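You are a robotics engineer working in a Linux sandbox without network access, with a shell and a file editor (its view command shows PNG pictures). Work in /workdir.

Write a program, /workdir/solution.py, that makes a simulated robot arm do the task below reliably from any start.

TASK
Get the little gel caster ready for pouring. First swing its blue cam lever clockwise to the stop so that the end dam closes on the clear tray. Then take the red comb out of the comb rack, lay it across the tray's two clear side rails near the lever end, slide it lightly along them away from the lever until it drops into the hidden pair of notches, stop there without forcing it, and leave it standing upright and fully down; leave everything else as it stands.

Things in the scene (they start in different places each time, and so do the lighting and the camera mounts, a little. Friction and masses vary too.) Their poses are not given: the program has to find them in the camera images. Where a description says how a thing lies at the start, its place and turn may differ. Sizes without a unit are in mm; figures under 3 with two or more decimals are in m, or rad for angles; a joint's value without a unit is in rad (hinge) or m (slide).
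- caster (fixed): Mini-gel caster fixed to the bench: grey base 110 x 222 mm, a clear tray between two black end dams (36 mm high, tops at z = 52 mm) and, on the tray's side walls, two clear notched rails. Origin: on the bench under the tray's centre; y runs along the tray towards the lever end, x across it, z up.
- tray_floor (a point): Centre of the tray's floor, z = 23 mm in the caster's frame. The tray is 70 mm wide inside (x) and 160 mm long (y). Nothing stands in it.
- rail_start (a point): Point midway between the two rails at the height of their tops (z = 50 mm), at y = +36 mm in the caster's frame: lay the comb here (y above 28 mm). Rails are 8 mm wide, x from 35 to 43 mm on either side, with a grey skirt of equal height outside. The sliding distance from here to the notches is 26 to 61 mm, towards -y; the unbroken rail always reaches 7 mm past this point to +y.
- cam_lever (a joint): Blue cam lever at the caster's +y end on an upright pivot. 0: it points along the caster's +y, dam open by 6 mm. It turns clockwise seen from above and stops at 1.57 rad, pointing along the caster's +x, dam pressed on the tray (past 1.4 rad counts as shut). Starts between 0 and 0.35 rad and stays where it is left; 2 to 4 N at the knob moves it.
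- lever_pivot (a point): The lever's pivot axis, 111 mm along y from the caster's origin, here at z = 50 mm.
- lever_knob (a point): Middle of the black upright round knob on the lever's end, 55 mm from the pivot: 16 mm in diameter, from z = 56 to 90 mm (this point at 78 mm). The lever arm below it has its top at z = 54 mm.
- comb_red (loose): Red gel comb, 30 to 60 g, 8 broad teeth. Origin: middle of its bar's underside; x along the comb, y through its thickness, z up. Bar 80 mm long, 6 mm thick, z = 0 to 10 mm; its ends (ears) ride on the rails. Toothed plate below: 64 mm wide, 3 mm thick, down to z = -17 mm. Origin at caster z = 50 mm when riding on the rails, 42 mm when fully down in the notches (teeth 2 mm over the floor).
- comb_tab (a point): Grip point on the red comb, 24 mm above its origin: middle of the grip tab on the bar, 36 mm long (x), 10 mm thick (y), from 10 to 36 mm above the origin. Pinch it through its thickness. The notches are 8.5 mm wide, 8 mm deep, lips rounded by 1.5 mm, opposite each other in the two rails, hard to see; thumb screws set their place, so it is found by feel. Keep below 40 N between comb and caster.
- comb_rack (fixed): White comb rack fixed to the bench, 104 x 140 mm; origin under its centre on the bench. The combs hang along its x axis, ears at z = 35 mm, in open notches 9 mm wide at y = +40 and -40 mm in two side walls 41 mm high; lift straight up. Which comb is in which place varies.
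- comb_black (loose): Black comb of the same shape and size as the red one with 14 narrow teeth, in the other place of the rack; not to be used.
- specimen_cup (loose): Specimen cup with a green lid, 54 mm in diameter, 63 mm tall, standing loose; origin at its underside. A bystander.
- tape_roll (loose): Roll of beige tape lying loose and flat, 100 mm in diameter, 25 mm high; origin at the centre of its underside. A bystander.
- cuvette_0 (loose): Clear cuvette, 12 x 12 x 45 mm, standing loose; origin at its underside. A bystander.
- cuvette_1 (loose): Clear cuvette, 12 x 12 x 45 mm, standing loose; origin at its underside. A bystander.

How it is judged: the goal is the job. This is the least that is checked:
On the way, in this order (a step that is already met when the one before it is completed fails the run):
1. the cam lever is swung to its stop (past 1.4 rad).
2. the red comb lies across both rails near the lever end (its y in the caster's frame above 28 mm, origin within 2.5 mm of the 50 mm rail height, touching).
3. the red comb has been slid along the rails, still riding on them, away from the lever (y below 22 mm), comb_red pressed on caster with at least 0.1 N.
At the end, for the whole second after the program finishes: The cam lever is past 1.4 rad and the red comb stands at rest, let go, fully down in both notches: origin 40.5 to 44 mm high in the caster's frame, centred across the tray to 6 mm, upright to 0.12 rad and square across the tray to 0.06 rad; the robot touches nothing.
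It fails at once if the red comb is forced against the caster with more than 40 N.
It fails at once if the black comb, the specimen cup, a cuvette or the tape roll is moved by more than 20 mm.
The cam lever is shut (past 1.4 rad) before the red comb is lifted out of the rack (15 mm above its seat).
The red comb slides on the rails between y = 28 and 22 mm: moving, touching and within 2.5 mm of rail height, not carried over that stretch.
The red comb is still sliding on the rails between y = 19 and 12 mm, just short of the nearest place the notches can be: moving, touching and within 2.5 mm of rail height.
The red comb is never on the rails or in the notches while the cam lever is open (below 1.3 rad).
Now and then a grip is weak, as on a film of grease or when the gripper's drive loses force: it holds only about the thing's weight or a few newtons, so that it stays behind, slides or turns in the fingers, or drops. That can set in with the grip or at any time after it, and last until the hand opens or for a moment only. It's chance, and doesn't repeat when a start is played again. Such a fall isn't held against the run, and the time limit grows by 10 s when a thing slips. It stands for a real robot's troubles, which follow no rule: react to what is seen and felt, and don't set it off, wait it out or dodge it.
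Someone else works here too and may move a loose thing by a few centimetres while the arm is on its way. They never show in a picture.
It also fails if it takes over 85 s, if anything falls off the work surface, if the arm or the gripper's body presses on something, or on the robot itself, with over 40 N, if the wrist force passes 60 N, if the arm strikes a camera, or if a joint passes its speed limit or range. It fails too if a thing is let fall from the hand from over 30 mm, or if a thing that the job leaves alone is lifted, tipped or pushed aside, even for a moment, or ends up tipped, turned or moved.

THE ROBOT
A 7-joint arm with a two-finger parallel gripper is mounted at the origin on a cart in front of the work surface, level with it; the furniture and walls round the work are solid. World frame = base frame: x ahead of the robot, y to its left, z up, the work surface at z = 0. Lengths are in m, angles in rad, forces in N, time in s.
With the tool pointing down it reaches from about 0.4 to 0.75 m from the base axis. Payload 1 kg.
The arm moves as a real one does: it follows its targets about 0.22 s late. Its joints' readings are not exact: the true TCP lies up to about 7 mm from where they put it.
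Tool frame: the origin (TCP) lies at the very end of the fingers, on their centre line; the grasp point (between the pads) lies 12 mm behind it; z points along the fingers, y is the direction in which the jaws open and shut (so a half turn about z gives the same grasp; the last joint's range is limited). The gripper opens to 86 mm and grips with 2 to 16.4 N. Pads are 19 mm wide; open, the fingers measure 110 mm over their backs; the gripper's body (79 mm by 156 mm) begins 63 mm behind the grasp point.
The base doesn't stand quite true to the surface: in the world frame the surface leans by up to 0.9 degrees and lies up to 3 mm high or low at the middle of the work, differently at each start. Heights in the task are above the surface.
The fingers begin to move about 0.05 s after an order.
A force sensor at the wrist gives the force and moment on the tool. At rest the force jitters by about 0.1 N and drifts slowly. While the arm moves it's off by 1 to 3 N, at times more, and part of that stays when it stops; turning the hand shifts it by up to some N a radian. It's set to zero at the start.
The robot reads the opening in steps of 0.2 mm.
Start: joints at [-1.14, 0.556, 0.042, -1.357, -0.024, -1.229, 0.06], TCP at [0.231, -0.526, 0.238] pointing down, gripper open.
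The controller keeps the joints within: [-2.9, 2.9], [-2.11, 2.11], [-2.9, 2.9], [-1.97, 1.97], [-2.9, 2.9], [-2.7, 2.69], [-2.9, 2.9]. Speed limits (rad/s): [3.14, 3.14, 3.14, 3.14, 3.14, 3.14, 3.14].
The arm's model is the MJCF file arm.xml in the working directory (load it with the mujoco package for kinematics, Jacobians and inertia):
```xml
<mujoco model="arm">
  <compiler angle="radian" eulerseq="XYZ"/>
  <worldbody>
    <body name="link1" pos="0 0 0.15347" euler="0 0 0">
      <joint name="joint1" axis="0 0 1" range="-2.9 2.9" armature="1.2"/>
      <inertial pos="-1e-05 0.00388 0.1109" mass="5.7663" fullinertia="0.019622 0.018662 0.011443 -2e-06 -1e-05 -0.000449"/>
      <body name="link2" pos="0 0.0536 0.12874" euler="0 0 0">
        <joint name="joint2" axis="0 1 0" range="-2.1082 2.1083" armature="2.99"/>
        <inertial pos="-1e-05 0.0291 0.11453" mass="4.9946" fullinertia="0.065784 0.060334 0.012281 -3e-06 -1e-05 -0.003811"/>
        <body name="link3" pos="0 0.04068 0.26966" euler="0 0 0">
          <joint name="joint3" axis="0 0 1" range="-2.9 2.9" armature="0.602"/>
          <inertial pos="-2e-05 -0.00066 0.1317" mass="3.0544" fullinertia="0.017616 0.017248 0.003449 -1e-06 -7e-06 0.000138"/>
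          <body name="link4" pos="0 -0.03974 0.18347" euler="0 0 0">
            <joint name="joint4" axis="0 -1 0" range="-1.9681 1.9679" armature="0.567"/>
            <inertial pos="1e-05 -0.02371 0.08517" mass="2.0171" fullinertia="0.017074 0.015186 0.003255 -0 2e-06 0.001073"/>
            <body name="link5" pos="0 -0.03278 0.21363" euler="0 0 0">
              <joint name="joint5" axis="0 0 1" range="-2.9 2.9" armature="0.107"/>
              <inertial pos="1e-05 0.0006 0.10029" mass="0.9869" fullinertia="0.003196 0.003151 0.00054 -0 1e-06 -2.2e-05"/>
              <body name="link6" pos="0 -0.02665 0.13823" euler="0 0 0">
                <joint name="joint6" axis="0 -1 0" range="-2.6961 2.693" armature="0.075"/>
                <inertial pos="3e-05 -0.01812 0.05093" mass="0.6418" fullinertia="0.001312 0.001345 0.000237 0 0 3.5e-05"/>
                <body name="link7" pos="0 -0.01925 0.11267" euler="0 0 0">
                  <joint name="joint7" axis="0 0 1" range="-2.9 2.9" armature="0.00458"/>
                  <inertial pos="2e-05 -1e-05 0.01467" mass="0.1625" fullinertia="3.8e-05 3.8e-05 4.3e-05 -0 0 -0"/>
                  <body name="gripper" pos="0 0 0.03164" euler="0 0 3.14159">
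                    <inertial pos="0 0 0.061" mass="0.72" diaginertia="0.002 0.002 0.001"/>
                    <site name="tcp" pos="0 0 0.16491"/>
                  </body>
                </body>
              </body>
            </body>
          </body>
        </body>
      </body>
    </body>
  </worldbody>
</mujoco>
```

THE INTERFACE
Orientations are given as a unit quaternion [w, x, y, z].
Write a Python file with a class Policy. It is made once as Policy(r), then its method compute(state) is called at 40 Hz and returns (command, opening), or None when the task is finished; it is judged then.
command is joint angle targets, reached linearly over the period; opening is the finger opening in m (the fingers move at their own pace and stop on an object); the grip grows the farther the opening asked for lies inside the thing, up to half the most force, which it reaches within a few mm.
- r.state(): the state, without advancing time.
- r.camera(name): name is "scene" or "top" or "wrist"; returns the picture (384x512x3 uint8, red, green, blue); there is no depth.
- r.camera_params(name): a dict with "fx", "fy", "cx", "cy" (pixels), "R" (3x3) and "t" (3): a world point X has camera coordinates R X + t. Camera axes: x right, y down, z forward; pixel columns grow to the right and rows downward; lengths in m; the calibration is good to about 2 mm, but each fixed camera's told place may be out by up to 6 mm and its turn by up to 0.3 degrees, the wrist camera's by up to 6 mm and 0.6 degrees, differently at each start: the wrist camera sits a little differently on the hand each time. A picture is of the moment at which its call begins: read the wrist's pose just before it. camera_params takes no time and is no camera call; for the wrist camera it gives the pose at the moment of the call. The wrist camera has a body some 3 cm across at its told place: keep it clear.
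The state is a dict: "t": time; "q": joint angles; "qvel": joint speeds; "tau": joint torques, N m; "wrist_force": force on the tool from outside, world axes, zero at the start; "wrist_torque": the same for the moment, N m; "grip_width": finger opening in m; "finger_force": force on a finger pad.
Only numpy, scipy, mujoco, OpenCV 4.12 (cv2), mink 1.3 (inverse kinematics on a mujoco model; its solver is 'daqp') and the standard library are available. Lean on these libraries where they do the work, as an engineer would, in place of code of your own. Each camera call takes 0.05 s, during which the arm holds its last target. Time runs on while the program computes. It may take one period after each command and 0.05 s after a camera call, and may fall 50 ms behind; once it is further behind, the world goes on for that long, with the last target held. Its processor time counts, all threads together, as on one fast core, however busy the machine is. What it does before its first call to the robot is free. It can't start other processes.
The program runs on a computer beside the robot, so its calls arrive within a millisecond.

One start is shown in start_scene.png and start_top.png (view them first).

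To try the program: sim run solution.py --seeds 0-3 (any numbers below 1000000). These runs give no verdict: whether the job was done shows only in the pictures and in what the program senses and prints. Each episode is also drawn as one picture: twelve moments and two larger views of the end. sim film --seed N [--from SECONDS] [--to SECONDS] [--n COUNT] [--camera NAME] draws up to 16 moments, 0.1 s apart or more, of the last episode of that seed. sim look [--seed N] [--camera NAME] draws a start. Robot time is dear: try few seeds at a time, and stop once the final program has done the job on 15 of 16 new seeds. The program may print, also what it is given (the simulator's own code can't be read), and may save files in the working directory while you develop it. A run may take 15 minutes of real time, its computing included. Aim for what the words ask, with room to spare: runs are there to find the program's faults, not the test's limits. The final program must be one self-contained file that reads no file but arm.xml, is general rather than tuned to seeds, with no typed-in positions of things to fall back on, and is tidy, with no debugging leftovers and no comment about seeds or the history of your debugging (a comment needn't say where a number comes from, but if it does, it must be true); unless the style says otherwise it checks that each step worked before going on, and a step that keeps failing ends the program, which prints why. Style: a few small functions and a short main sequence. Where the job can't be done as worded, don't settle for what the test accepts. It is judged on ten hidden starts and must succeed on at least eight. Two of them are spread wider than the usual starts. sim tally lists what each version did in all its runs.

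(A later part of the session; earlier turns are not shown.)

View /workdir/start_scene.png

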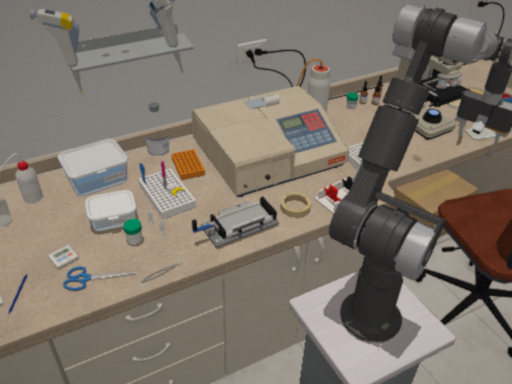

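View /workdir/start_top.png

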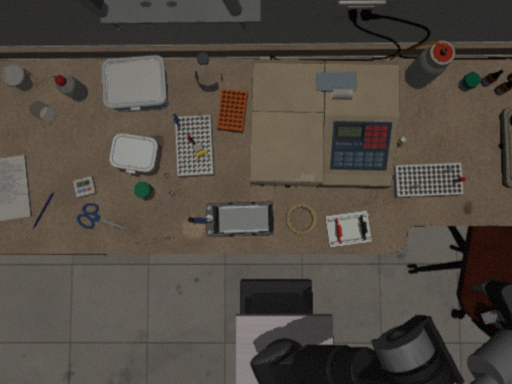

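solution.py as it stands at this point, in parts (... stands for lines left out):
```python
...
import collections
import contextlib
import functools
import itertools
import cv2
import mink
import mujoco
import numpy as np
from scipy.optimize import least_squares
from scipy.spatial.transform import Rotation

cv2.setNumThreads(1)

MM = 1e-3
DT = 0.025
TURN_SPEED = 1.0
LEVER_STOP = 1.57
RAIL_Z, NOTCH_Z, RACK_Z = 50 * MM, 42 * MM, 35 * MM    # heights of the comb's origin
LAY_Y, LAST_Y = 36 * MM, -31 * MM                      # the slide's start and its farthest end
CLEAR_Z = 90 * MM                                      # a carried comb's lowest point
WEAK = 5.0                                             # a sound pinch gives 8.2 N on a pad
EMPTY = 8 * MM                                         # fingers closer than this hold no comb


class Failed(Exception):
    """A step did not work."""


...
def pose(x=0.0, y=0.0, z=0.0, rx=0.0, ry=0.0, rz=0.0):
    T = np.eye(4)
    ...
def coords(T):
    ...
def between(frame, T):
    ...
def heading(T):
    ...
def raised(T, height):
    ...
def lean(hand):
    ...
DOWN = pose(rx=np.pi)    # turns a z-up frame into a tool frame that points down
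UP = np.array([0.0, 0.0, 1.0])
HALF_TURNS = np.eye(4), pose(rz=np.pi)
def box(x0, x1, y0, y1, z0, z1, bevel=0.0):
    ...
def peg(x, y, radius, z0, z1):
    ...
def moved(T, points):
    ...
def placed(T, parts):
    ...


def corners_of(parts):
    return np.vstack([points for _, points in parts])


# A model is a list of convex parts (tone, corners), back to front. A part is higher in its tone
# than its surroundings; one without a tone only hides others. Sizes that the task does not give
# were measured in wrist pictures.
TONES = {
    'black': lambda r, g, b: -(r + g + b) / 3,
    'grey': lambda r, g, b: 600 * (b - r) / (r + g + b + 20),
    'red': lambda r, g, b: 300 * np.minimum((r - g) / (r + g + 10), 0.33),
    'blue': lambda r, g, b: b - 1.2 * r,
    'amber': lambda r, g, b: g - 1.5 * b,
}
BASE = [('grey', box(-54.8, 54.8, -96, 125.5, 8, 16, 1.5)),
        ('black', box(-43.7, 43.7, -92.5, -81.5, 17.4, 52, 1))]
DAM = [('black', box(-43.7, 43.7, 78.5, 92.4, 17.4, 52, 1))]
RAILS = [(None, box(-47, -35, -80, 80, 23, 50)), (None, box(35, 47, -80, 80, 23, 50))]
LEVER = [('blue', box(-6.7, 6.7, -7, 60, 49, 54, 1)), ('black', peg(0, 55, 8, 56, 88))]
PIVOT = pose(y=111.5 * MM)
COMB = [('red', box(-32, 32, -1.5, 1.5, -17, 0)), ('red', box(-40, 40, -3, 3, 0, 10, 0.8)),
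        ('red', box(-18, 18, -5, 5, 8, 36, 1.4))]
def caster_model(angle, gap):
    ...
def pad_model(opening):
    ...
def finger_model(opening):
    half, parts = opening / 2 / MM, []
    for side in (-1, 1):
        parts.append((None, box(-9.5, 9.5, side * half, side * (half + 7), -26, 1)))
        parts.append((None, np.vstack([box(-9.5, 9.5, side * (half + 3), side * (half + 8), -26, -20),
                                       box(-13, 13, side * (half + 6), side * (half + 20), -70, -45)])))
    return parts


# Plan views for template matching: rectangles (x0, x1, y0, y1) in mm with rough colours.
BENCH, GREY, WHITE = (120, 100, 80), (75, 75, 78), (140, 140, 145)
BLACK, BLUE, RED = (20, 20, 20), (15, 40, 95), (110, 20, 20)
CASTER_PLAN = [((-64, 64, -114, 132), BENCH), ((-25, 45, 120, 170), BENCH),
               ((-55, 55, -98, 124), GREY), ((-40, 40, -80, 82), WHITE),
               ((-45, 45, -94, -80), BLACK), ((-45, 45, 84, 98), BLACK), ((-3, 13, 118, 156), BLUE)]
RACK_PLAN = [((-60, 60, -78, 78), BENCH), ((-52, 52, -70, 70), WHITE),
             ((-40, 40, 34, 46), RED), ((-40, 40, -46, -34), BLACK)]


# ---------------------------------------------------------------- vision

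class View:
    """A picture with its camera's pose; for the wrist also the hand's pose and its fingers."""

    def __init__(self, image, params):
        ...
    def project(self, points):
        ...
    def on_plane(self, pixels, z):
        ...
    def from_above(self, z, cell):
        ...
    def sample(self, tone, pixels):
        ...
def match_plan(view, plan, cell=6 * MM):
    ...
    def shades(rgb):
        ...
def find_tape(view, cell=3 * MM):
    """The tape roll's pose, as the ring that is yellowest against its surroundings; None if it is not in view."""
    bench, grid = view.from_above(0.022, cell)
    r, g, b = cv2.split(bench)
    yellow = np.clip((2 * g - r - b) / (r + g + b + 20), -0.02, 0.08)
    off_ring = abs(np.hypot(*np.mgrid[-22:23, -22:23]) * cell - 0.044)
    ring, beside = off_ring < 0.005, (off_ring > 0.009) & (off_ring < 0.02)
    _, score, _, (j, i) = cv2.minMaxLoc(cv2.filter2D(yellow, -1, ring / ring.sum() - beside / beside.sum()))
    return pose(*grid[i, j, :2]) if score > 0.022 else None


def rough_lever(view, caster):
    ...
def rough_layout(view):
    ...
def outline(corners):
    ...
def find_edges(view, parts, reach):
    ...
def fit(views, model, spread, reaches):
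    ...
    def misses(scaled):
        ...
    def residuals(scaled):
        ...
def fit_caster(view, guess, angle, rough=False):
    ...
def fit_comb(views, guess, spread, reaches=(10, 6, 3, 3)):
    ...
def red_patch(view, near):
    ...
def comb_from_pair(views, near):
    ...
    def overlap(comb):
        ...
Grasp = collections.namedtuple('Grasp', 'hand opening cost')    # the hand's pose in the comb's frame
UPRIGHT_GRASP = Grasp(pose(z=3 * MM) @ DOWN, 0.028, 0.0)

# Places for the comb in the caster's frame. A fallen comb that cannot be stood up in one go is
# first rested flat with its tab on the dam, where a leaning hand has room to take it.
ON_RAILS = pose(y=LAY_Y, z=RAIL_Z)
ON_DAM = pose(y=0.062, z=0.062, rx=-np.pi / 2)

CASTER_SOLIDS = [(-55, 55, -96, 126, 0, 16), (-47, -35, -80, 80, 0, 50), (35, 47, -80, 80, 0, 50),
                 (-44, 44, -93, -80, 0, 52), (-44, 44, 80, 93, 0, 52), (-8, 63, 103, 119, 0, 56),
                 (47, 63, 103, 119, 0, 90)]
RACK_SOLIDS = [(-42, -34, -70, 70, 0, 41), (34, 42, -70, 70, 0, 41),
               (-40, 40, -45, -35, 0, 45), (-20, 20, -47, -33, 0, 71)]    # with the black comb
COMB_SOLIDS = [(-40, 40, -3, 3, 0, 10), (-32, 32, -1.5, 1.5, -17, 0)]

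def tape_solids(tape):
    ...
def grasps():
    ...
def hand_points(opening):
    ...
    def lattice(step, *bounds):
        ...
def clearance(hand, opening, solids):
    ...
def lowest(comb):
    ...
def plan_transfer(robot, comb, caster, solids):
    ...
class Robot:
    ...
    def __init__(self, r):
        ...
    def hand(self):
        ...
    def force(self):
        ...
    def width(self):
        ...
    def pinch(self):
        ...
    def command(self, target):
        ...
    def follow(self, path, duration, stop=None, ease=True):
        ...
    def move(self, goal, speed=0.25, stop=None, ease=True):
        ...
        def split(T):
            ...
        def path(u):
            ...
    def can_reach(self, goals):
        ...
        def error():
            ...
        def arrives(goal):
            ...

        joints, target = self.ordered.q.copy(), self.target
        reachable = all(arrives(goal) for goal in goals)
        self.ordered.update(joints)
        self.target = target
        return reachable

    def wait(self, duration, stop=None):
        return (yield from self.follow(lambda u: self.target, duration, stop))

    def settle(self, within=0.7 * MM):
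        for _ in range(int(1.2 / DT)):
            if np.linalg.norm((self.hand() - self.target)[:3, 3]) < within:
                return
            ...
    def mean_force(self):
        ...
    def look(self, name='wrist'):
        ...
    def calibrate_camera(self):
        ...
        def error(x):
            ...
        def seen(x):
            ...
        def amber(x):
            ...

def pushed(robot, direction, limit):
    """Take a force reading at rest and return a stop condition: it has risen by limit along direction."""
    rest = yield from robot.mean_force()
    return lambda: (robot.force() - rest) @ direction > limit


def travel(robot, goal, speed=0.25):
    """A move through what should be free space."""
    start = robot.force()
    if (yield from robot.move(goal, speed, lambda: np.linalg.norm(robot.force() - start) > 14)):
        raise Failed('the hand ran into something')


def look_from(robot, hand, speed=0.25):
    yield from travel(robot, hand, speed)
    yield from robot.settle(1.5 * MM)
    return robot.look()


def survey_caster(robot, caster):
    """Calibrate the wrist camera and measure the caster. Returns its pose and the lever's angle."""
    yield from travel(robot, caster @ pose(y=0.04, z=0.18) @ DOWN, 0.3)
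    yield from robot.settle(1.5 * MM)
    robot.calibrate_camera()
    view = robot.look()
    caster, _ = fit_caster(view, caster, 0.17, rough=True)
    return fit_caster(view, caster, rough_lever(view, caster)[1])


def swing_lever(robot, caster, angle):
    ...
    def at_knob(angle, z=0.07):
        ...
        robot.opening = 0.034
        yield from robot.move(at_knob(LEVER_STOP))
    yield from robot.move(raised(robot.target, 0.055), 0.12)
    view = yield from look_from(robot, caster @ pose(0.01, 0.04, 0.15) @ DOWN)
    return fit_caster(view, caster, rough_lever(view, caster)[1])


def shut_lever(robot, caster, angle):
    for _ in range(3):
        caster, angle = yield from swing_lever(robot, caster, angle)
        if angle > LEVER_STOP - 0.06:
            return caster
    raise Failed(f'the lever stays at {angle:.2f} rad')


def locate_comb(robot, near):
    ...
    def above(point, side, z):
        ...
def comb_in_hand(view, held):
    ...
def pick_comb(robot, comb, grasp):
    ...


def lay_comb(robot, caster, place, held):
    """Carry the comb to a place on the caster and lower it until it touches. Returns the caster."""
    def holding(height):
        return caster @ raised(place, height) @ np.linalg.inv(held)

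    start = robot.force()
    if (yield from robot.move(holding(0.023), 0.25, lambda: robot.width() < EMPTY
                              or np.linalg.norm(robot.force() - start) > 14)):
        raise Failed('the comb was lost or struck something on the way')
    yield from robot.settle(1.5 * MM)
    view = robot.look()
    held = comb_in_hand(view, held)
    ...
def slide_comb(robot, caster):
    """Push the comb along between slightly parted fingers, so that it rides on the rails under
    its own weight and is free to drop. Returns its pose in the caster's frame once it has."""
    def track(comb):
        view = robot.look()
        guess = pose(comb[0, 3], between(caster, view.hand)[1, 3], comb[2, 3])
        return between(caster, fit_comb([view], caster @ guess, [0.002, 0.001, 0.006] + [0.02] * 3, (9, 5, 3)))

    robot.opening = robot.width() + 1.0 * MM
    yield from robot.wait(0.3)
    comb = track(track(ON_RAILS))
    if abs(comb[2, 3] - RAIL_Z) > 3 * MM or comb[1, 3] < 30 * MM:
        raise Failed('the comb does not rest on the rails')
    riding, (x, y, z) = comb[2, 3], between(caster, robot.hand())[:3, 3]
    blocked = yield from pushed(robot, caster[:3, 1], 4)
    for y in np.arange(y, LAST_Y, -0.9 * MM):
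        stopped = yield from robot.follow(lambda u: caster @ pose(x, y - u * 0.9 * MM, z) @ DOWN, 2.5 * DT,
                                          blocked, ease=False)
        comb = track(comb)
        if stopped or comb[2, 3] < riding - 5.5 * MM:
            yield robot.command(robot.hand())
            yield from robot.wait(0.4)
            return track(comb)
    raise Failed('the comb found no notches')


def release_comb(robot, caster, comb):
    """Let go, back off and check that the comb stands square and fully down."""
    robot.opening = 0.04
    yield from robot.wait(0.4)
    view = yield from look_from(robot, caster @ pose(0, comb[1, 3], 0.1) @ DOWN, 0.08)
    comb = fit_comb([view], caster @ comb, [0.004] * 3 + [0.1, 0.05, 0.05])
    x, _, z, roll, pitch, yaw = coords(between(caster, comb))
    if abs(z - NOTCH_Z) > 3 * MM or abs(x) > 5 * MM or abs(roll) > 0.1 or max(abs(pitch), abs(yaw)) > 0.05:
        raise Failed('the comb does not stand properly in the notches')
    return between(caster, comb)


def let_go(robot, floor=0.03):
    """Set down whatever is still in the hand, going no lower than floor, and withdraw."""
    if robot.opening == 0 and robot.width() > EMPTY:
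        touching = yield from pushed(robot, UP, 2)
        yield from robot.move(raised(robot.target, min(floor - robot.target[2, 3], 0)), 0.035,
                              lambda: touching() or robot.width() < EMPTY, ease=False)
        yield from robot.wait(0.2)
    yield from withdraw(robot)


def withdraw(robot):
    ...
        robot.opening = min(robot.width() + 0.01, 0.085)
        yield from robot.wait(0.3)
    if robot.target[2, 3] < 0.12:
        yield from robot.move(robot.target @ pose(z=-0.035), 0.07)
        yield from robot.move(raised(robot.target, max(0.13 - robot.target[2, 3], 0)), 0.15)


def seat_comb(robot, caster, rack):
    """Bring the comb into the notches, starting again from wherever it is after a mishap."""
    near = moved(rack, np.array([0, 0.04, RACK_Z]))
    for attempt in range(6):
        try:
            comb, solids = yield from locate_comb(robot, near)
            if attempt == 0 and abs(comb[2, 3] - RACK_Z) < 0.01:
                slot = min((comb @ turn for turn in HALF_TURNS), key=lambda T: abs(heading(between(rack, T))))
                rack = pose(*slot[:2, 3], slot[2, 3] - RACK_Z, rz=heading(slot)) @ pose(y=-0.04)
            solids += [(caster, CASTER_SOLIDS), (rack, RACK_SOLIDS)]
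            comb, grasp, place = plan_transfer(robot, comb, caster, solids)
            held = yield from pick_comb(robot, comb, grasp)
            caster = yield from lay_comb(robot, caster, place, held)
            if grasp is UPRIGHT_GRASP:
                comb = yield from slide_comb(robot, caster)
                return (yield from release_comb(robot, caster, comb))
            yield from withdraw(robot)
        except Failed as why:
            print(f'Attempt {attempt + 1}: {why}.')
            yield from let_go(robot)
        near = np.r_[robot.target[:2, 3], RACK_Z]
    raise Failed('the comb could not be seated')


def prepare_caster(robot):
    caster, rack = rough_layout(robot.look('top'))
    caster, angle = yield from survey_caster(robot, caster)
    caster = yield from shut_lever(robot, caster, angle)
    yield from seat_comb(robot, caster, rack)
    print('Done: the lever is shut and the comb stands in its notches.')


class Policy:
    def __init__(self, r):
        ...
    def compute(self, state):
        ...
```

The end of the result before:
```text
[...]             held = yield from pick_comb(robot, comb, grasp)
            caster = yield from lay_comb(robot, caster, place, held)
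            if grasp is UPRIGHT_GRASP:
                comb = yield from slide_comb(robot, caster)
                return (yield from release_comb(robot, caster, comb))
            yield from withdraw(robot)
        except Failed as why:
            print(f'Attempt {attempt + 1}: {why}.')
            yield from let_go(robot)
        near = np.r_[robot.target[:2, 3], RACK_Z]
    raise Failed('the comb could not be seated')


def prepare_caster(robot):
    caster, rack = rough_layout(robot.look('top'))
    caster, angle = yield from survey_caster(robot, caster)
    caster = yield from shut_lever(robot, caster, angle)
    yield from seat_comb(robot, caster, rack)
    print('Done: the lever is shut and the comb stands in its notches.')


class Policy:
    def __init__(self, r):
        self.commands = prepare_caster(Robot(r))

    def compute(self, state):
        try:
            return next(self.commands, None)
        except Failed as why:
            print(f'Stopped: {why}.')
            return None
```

```bash
cd /workdir; python - <<'E'
exec(open('ed.py').read())
rep("""    def wait(self, duration, stop=None):
        return (yield from self.follow(lambda u: self.target, duration, stop))""","""    def wait(self, duration):
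        yield from self.follow(lambda u: self.target, duration)""")
rep("""one without a tone only hides others. Sizes that the task does not give
# were measured in wrist pictures.""","""one without a tone only hides others. Sizes are the task's, adjusted and
# completed from wrist pictures.""")
rep('''"""The tape roll's pose, as the ring that is yellowest against its surroundings; None if it is not in view."""''','''"""The tape roll's pose: the yellowest ring of its size. None if it is not in view."""''')
rep("CASTER_SOLIDS = [","# Rough bounding boxes (x0, x1, y0, y1, z0, z1) in mm that the hand must keep out of.\nCASTER_SOLIDS = [")
rep("TURN_SPEED = 1.0\nLEVER_STOP = 1.57\n","TURN_SPEED = 1.0\nLEVER_START, LEVER_STOP = 0.17, 1.57                   # middle of the starting range, and the stop\n")
rep("caster, 0.17, rough","caster, LEVER_START, rough")
rep("EMPTY = 8 * MM  ","BUMP = 14.0                                            # change of force that ends a free move\nEMPTY = 8 * MM  ")
span("def travel","def look_from",'''def travel(robot, goal, speed=0.25, carrying=False):
    """A move through what should be free space."""
    def lost():
        return carrying and robot.width() < EMPTY

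    start = robot.force()
    if (yield from robot.move(goal, speed, lambda: lost() or np.linalg.norm(robot.force() - start) > BUMP)):
        raise Failed('the comb fell out of the hand' if lost() else 'the hand ran into something')


''')
span("    start = robot.force()\n    if (yield from robot.move(holding(0.023)","    yield from robot.settle","    yield from travel(robot, holding(0.023), carrying=True)\n")
span("    riding, (x, y, z)","        comb = track(comb)\n","""    (x, start, riding), step = comb[:3, 3], 0.9 * MM
    yield from robot.move(guiding(start))
    blocked = yield from pushed(robot, caster[:3, 1], 4)
    for y in np.arange(start, LAST_Y, -step):
        stopped = yield from robot.follow(lambda u: guiding(y - u * step), 2.5 * DT, blocked, ease=False)
""")
rep("""    robot.opening = robot.width() + 1.0 * MM
""","""    def guiding(y):
        return caster @ pose(x, y, RAIL_Z) @ UPRIGHT_GRASP.hand

    robot.opening = robot.width() + 1.0 * MM
""")
rep("    return between(caster, comb)\n\n\ndef let_go","\n\ndef let_go")
span("def seat_comb","def prepare_caster",'''def rack_around(comb, rack):
    """The rack's rough pose, corrected by the comb if that hangs in it."""
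    slot = min((comb @ turn for turn in HALF_TURNS), key=lambda T: abs(heading(between(rack, T))))
    if np.linalg.norm(between(rack @ RED_SLOT, slot)[:3, 3]) > 0.025:
        return rack
    return pose(*slot[:3, 3], rz=heading(slot)) @ np.linalg.inv(RED_SLOT)


def seat_comb(robot, caster, rack):
    """Bring the comb into the notches, starting again from wherever it is after a mishap."""
    near = (rack @ RED_SLOT)[:3, 3]
    for attempt in range(6):
        try:
            comb, tape = yield from locate_comb(robot, near)
            if attempt == 0:
                rack = rack_around(comb, rack)
            solids = tape + [(caster, CASTER_SOLIDS), (rack, RACK_SOLIDS)]
            comb, grasp, place = plan_transfer(robot, comb, caster, solids)
            held = yield from pick_comb(robot, comb, grasp)
            caster = yield from lay_comb(robot, caster, place, held)
            if grasp is UPRIGHT_GRASP:
                comb = yield from slide_comb(robot, caster)
                yield from release_comb(robot, caster, comb)
                return
            yield from withdraw(robot)
        except Failed as why:
            print(f'Attempt {attempt + 1}: {why}.')
            yield from let_go(robot)
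        near = np.r_[robot.target[:2, 3], near[2]]
    raise Failed('the comb could not be seated')


''')
rep("RAIL_Z, NOTCH_Z, RACK_Z = 50 * MM, 42 * MM, 35 * MM    #","RAIL_Z, NOTCH_Z = 50 * MM, 42 * MM                     #")
rep("((-40, 40, -46, -34), BLACK)]\n","((-40, 40, -46, -34), BLACK)]\nRED_SLOT = pose(y=0.04, z=0.035)    # the rack's +y is taken to be the red comb's end\n")
rep("def shut_lever(robot, caster, angle):\n",'def shut_lever(robot, caster, angle):\n    """Swing the lever until it is seen at its stop. Returns the caster."""\n')
save()
E
mkdir -p tops; for s in $(seq 100 171); do p=$(sim look --seed $s --camera top | sed 's/picture: //'); mv $p tops/$s.png; done
cat > t6.py <<'E'
import pickle,glob,cv2,numpy as np,solution as S
cam=pickle.load(open('d/p1.pkl','rb'))[0][0]['cam'];ims=[];A=[]
for f in sorted(glob.glob('tops/*')):
    im=cv2.imread(f);v=S.View(im[...,::-1],cam);c,r=S.rough_layout(v);A.append(np.r_[c[:2,3],S.heading(c),r[:2,3],np.sin(S.heading(r))])
    im=cv2.resize((255*(im/255)**.6).astype('u1'),None,fx=1.4,fy=1.4)
    for T,col in ((c@S.pose(y=.111,z=.05),(0,255,0)),(c@S.pose(y=-.086,z=.05),(0,255,255)),(r@S.RED_SLOT,(255,255,0))):
        cv2.line(im,*[tuple((v.project(S.moved(T,np.array([x,0,0])))*1.4).astype(int)) for x in (-.04,.04)],col,1)
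    ims.append(im[235:360,215:550])
cv2.imwrite('m.png',np.vstack([np.hstack(ims[i:i+6]) for i in range(0,72,6)]));print(np.min(A,0),np.max(A,0))
E
python t6.py
cat > t7.py <<'E'
import pickle,glob,numpy as np,solution as S,show
rng=np.random.default_rng(0);bad=n=0
for f in sorted(glob.glob('d/run_*'))[2:]:
    F,L,E=pickle.load(open(f,'rb'))
    if not E or len(F)<3: continue
    C,a=E[0][3];v=show.view(F[1]);
    for k in range(8):
        d=rng.uniform(-1,1,4)*[.014,.014,.005,.1];g=S.pose(C[0,3]+d[0],C[1,3]+d[1],d[2]*0,rz=S.heading(C)+d[3]);n+=1
        try:
            c,_=S.fit_caster(v,g,.17,True);c,b=S.fit_caster(v,c,S.rough_lever(v,c)[1]);e=S.coords(S.between(C,c))*1e3
            if abs(e[:3]).max()>1.5 or abs(b-a)>.03: print(f,d.round(3),e.round(1),b-a);bad+=1
        except S.Failed as x: print(f,d.round(3),x);bad+=1
print(bad,n)
E
python t7.py
```

View /workdir/m.png

```text
[ 0.426       0.05       -0.20943951  0.414      -0.34       -0.58778525] [ 0.54        0.344       0.20943951  0.504      -0.118       0.58778525]
d/run_1627547.pkl [ 0.    -0.013 -0.003  0.077] [ 0.4 -6.  15.1  3.1 17.3 -1.2] 0.04020626805586089
1 152
```

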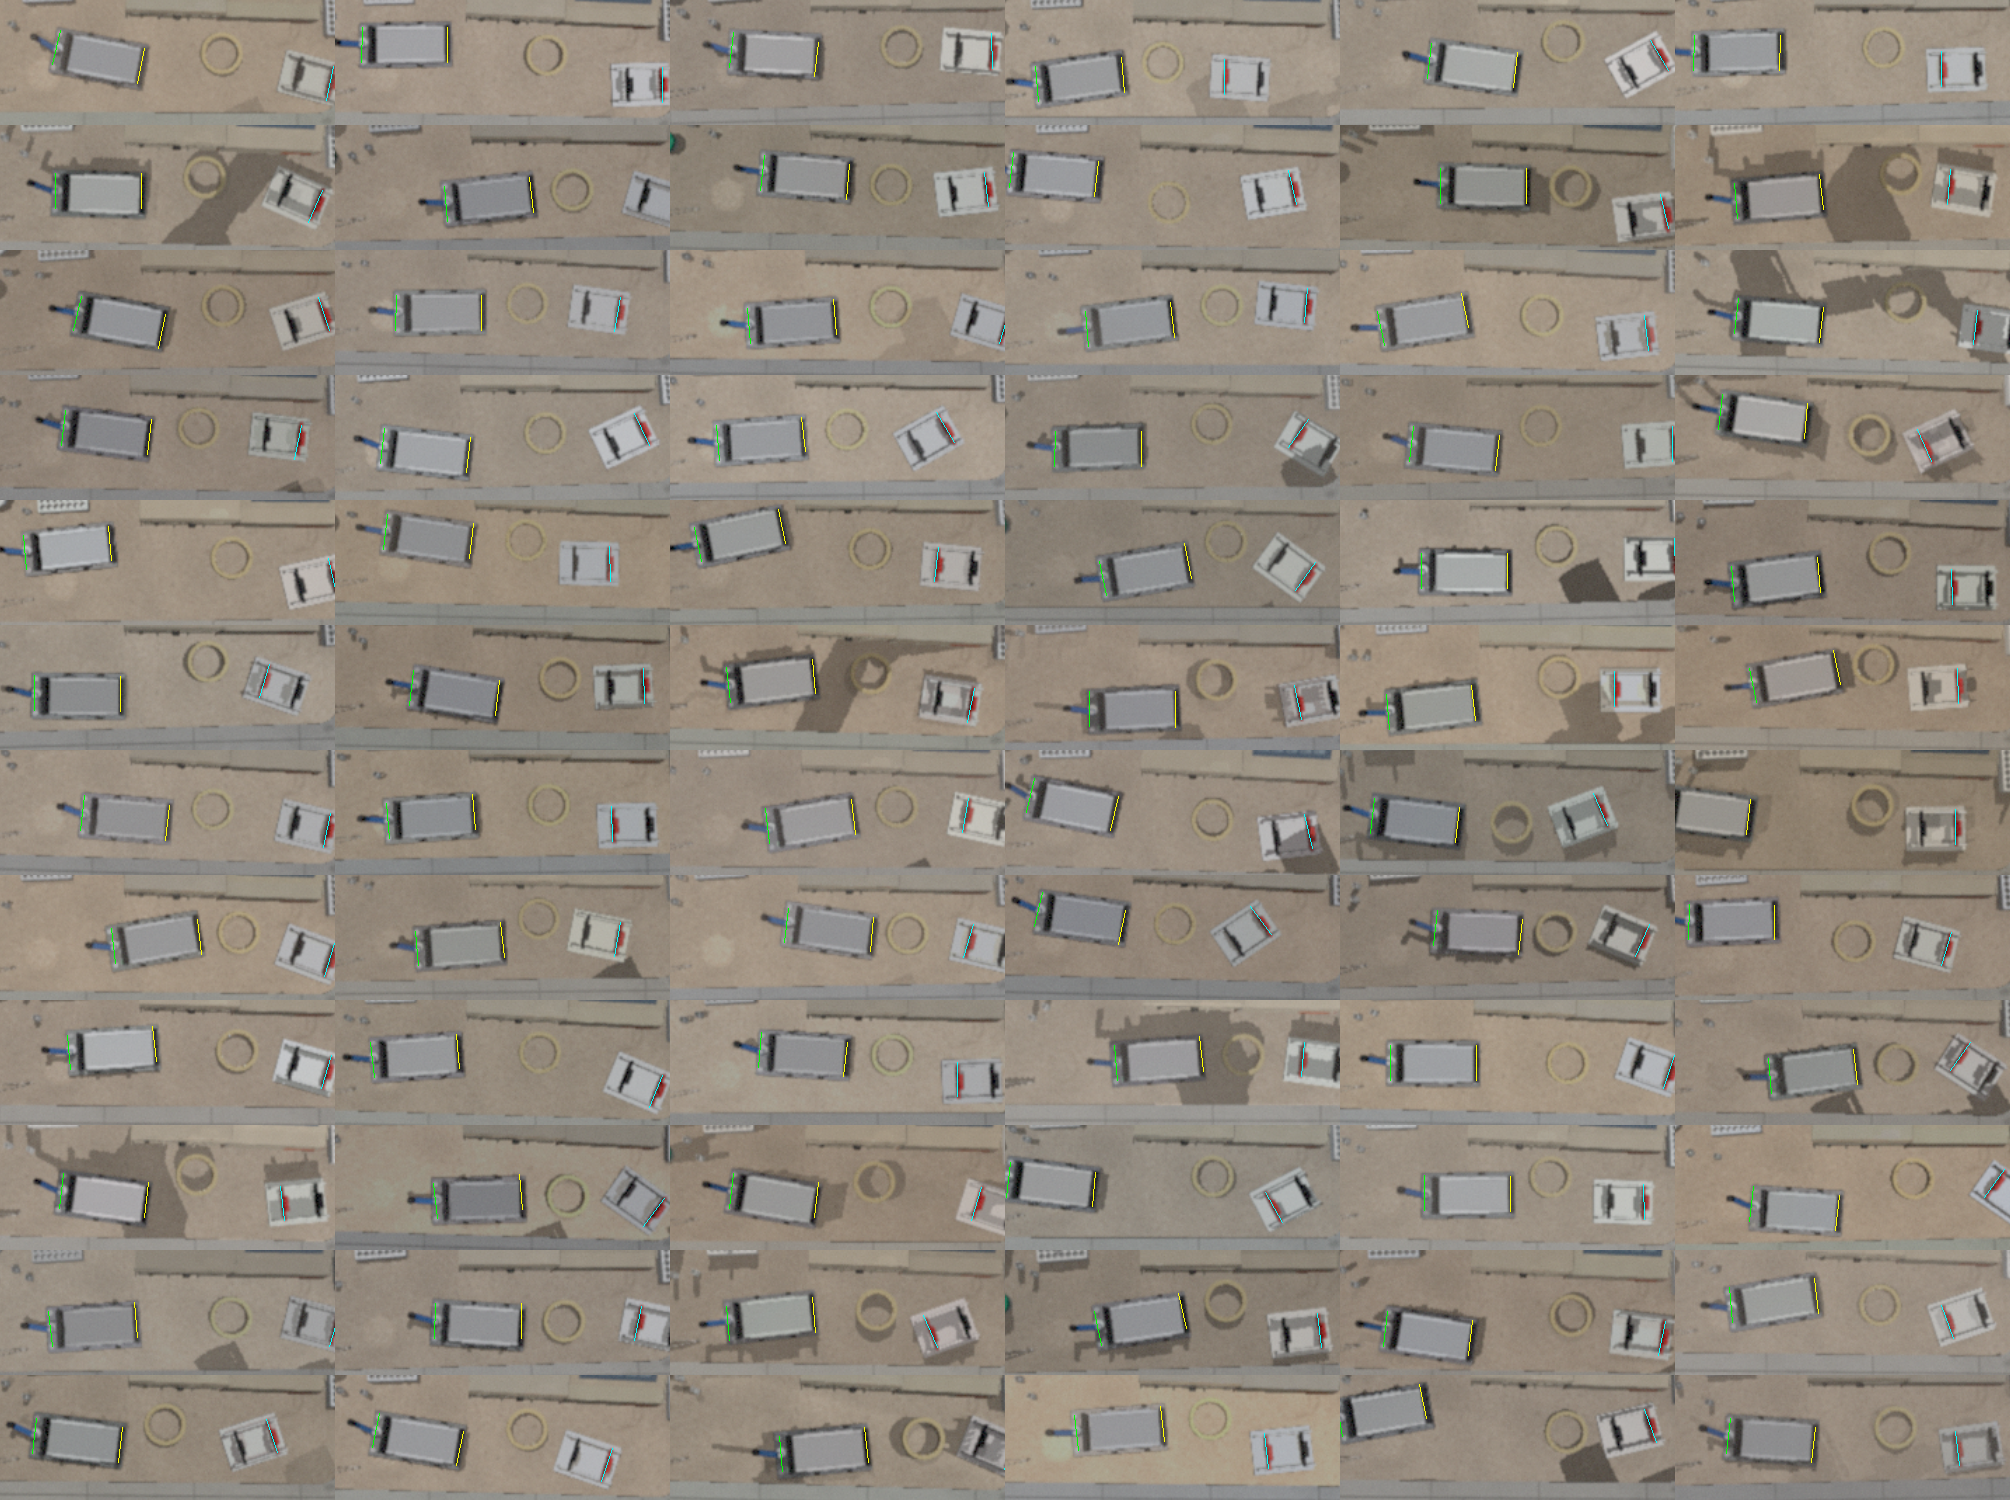

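```bash
cd /workdir; cat solution.py hook.py > dev.py; for s in 126 141 170; do sim run dev.py --seeds $s | grep -v '^1 run'; done
```

```text
seed 126: ran (37.45 s, 1.32 s of it while the program computed)
  peaks (forces smoothed over 0.04 s; joint_speed as a share of its limit): {'wrist_N': 7.12, 'joint_speed': 0.41}
  printed:
    survey_caster 0.3-3.6 [527.1 229.9   0.1 -11.9 -10.9 198.3] 0.03914226315094921
    swing_lever 3.6-12.4 [526.8 229.8  -0.1 -11.7 -11.5 198.3] 1.570146296921785
    locate_comb 12.4-16.1 [ 450.1 -216.8   39.4  -28.6   20.5 3039.4] 14
    pick_comb 16.9-20.8 [   -0.2     0.      2.6 -3140.7     2.4     2. ]
    lay_comb 20.8-25.3 [526.2 229.9   0.1 -10.  -12.2 198.6]
    slide_comb 25.3-34.8 [ -1.  -21.2  42.1   3.8   5.6   0.1]
    release_comb 34.8-36.1 None
    Done: the lever is shut and the comb stands in its notches.
    grip at 19.8583 weak []
    d/run_1774017.pkl min match [0.84 0.88 0.88]
seed 126 drawn, picture: /workdir/pics/film_37_126.png
seed 141: ran (35.73 s, 1.27 s of it while the program computed)
  peaks (forces smoothed over 0.04 s; joint_speed as a share of its limit): {'wrist_N': 6.39, 'joint_speed': 0.62}
  printed:
    survey_caster 0.4-3.9 [ 482.2  311.6    5.7    0.9    0.3 -123.6] 0.18548298362471366
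    swing_lever 3.9-12.6 [ 482.1  311.4    5.4    2.9    1.3 -123.4] 1.574750031915575
    locate_comb 12.6-16.6 [ 453.4 -254.1   37.7    7.7    3.    19.8] 14
    pick_comb 17.3-21.4 [    0.5     0.2     2.7 -3141.3     0.5    17.8]
    lay_comb 21.4-26.1 [ 482.1  311.4    5.6    6.1    1.4 -123.7]
    slide_comb 26.1-33.1 [ 0.5 -3.2 42.3  6.4  6.4  9.1]
    release_comb 33.1-34.4 None
    Done: the lever is shut and the comb stands in its notches.
    grip at 20.4 weak []
    d/run_1779428.pkl min match [0.85 0.88 0.93]
seed 141 drawn, picture: /workdir/pics/film_38_141.png
seed 170: ran (34.78 s, 1.23 s of it while the program computed)
  peaks (forces smoothed over 0.04 s; joint_speed as a share of its limit): {'wrist_N': 5.53, 'joint_speed': 0.56}
  printed:
    survey_caster 0.4-3.9 [512.4 301.3   0.8  -2.2  -5.2 188.8] 0.06013696328622009
    swing_lever 3.9-12.8 [512.2 301.    0.2   0.1  -4.4 188.6] 1.5755502852497678
    locate_comb 12.8-17.0 [ 488.1 -305.5   36.4    3.2   -7.9  244. ] 14
    pick_comb 17.6-21.9 [   -0.8     0.1     3.5 -3141.1    -2.3   -12.7]
    lay_comb 21.9-26.9 [511.8 300.6   0.5   3.8  -3.9 188.6]
    slide_comb 26.9-32.1 [ 1.   9.  42.3  9.2  6.5 -6.2]
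    release_comb 32.1-33.5 None
    Done: the lever is shut and the comb stands in its notches.
    grip at 20.8583 weak []
    d/run_1783923.pkl min match [0.85 0.87 0.89]
seed 170 drawn, picture: /workdir/pics/film_39_170.png
```

```bash
cd /workdir; sim film --seed 170 --from 4.5 --to 12 --n 8 --camera scene
```

View /workdir/pics/film_39_170.png

```text
picture: /workdir/pics/part_1_170.png
```

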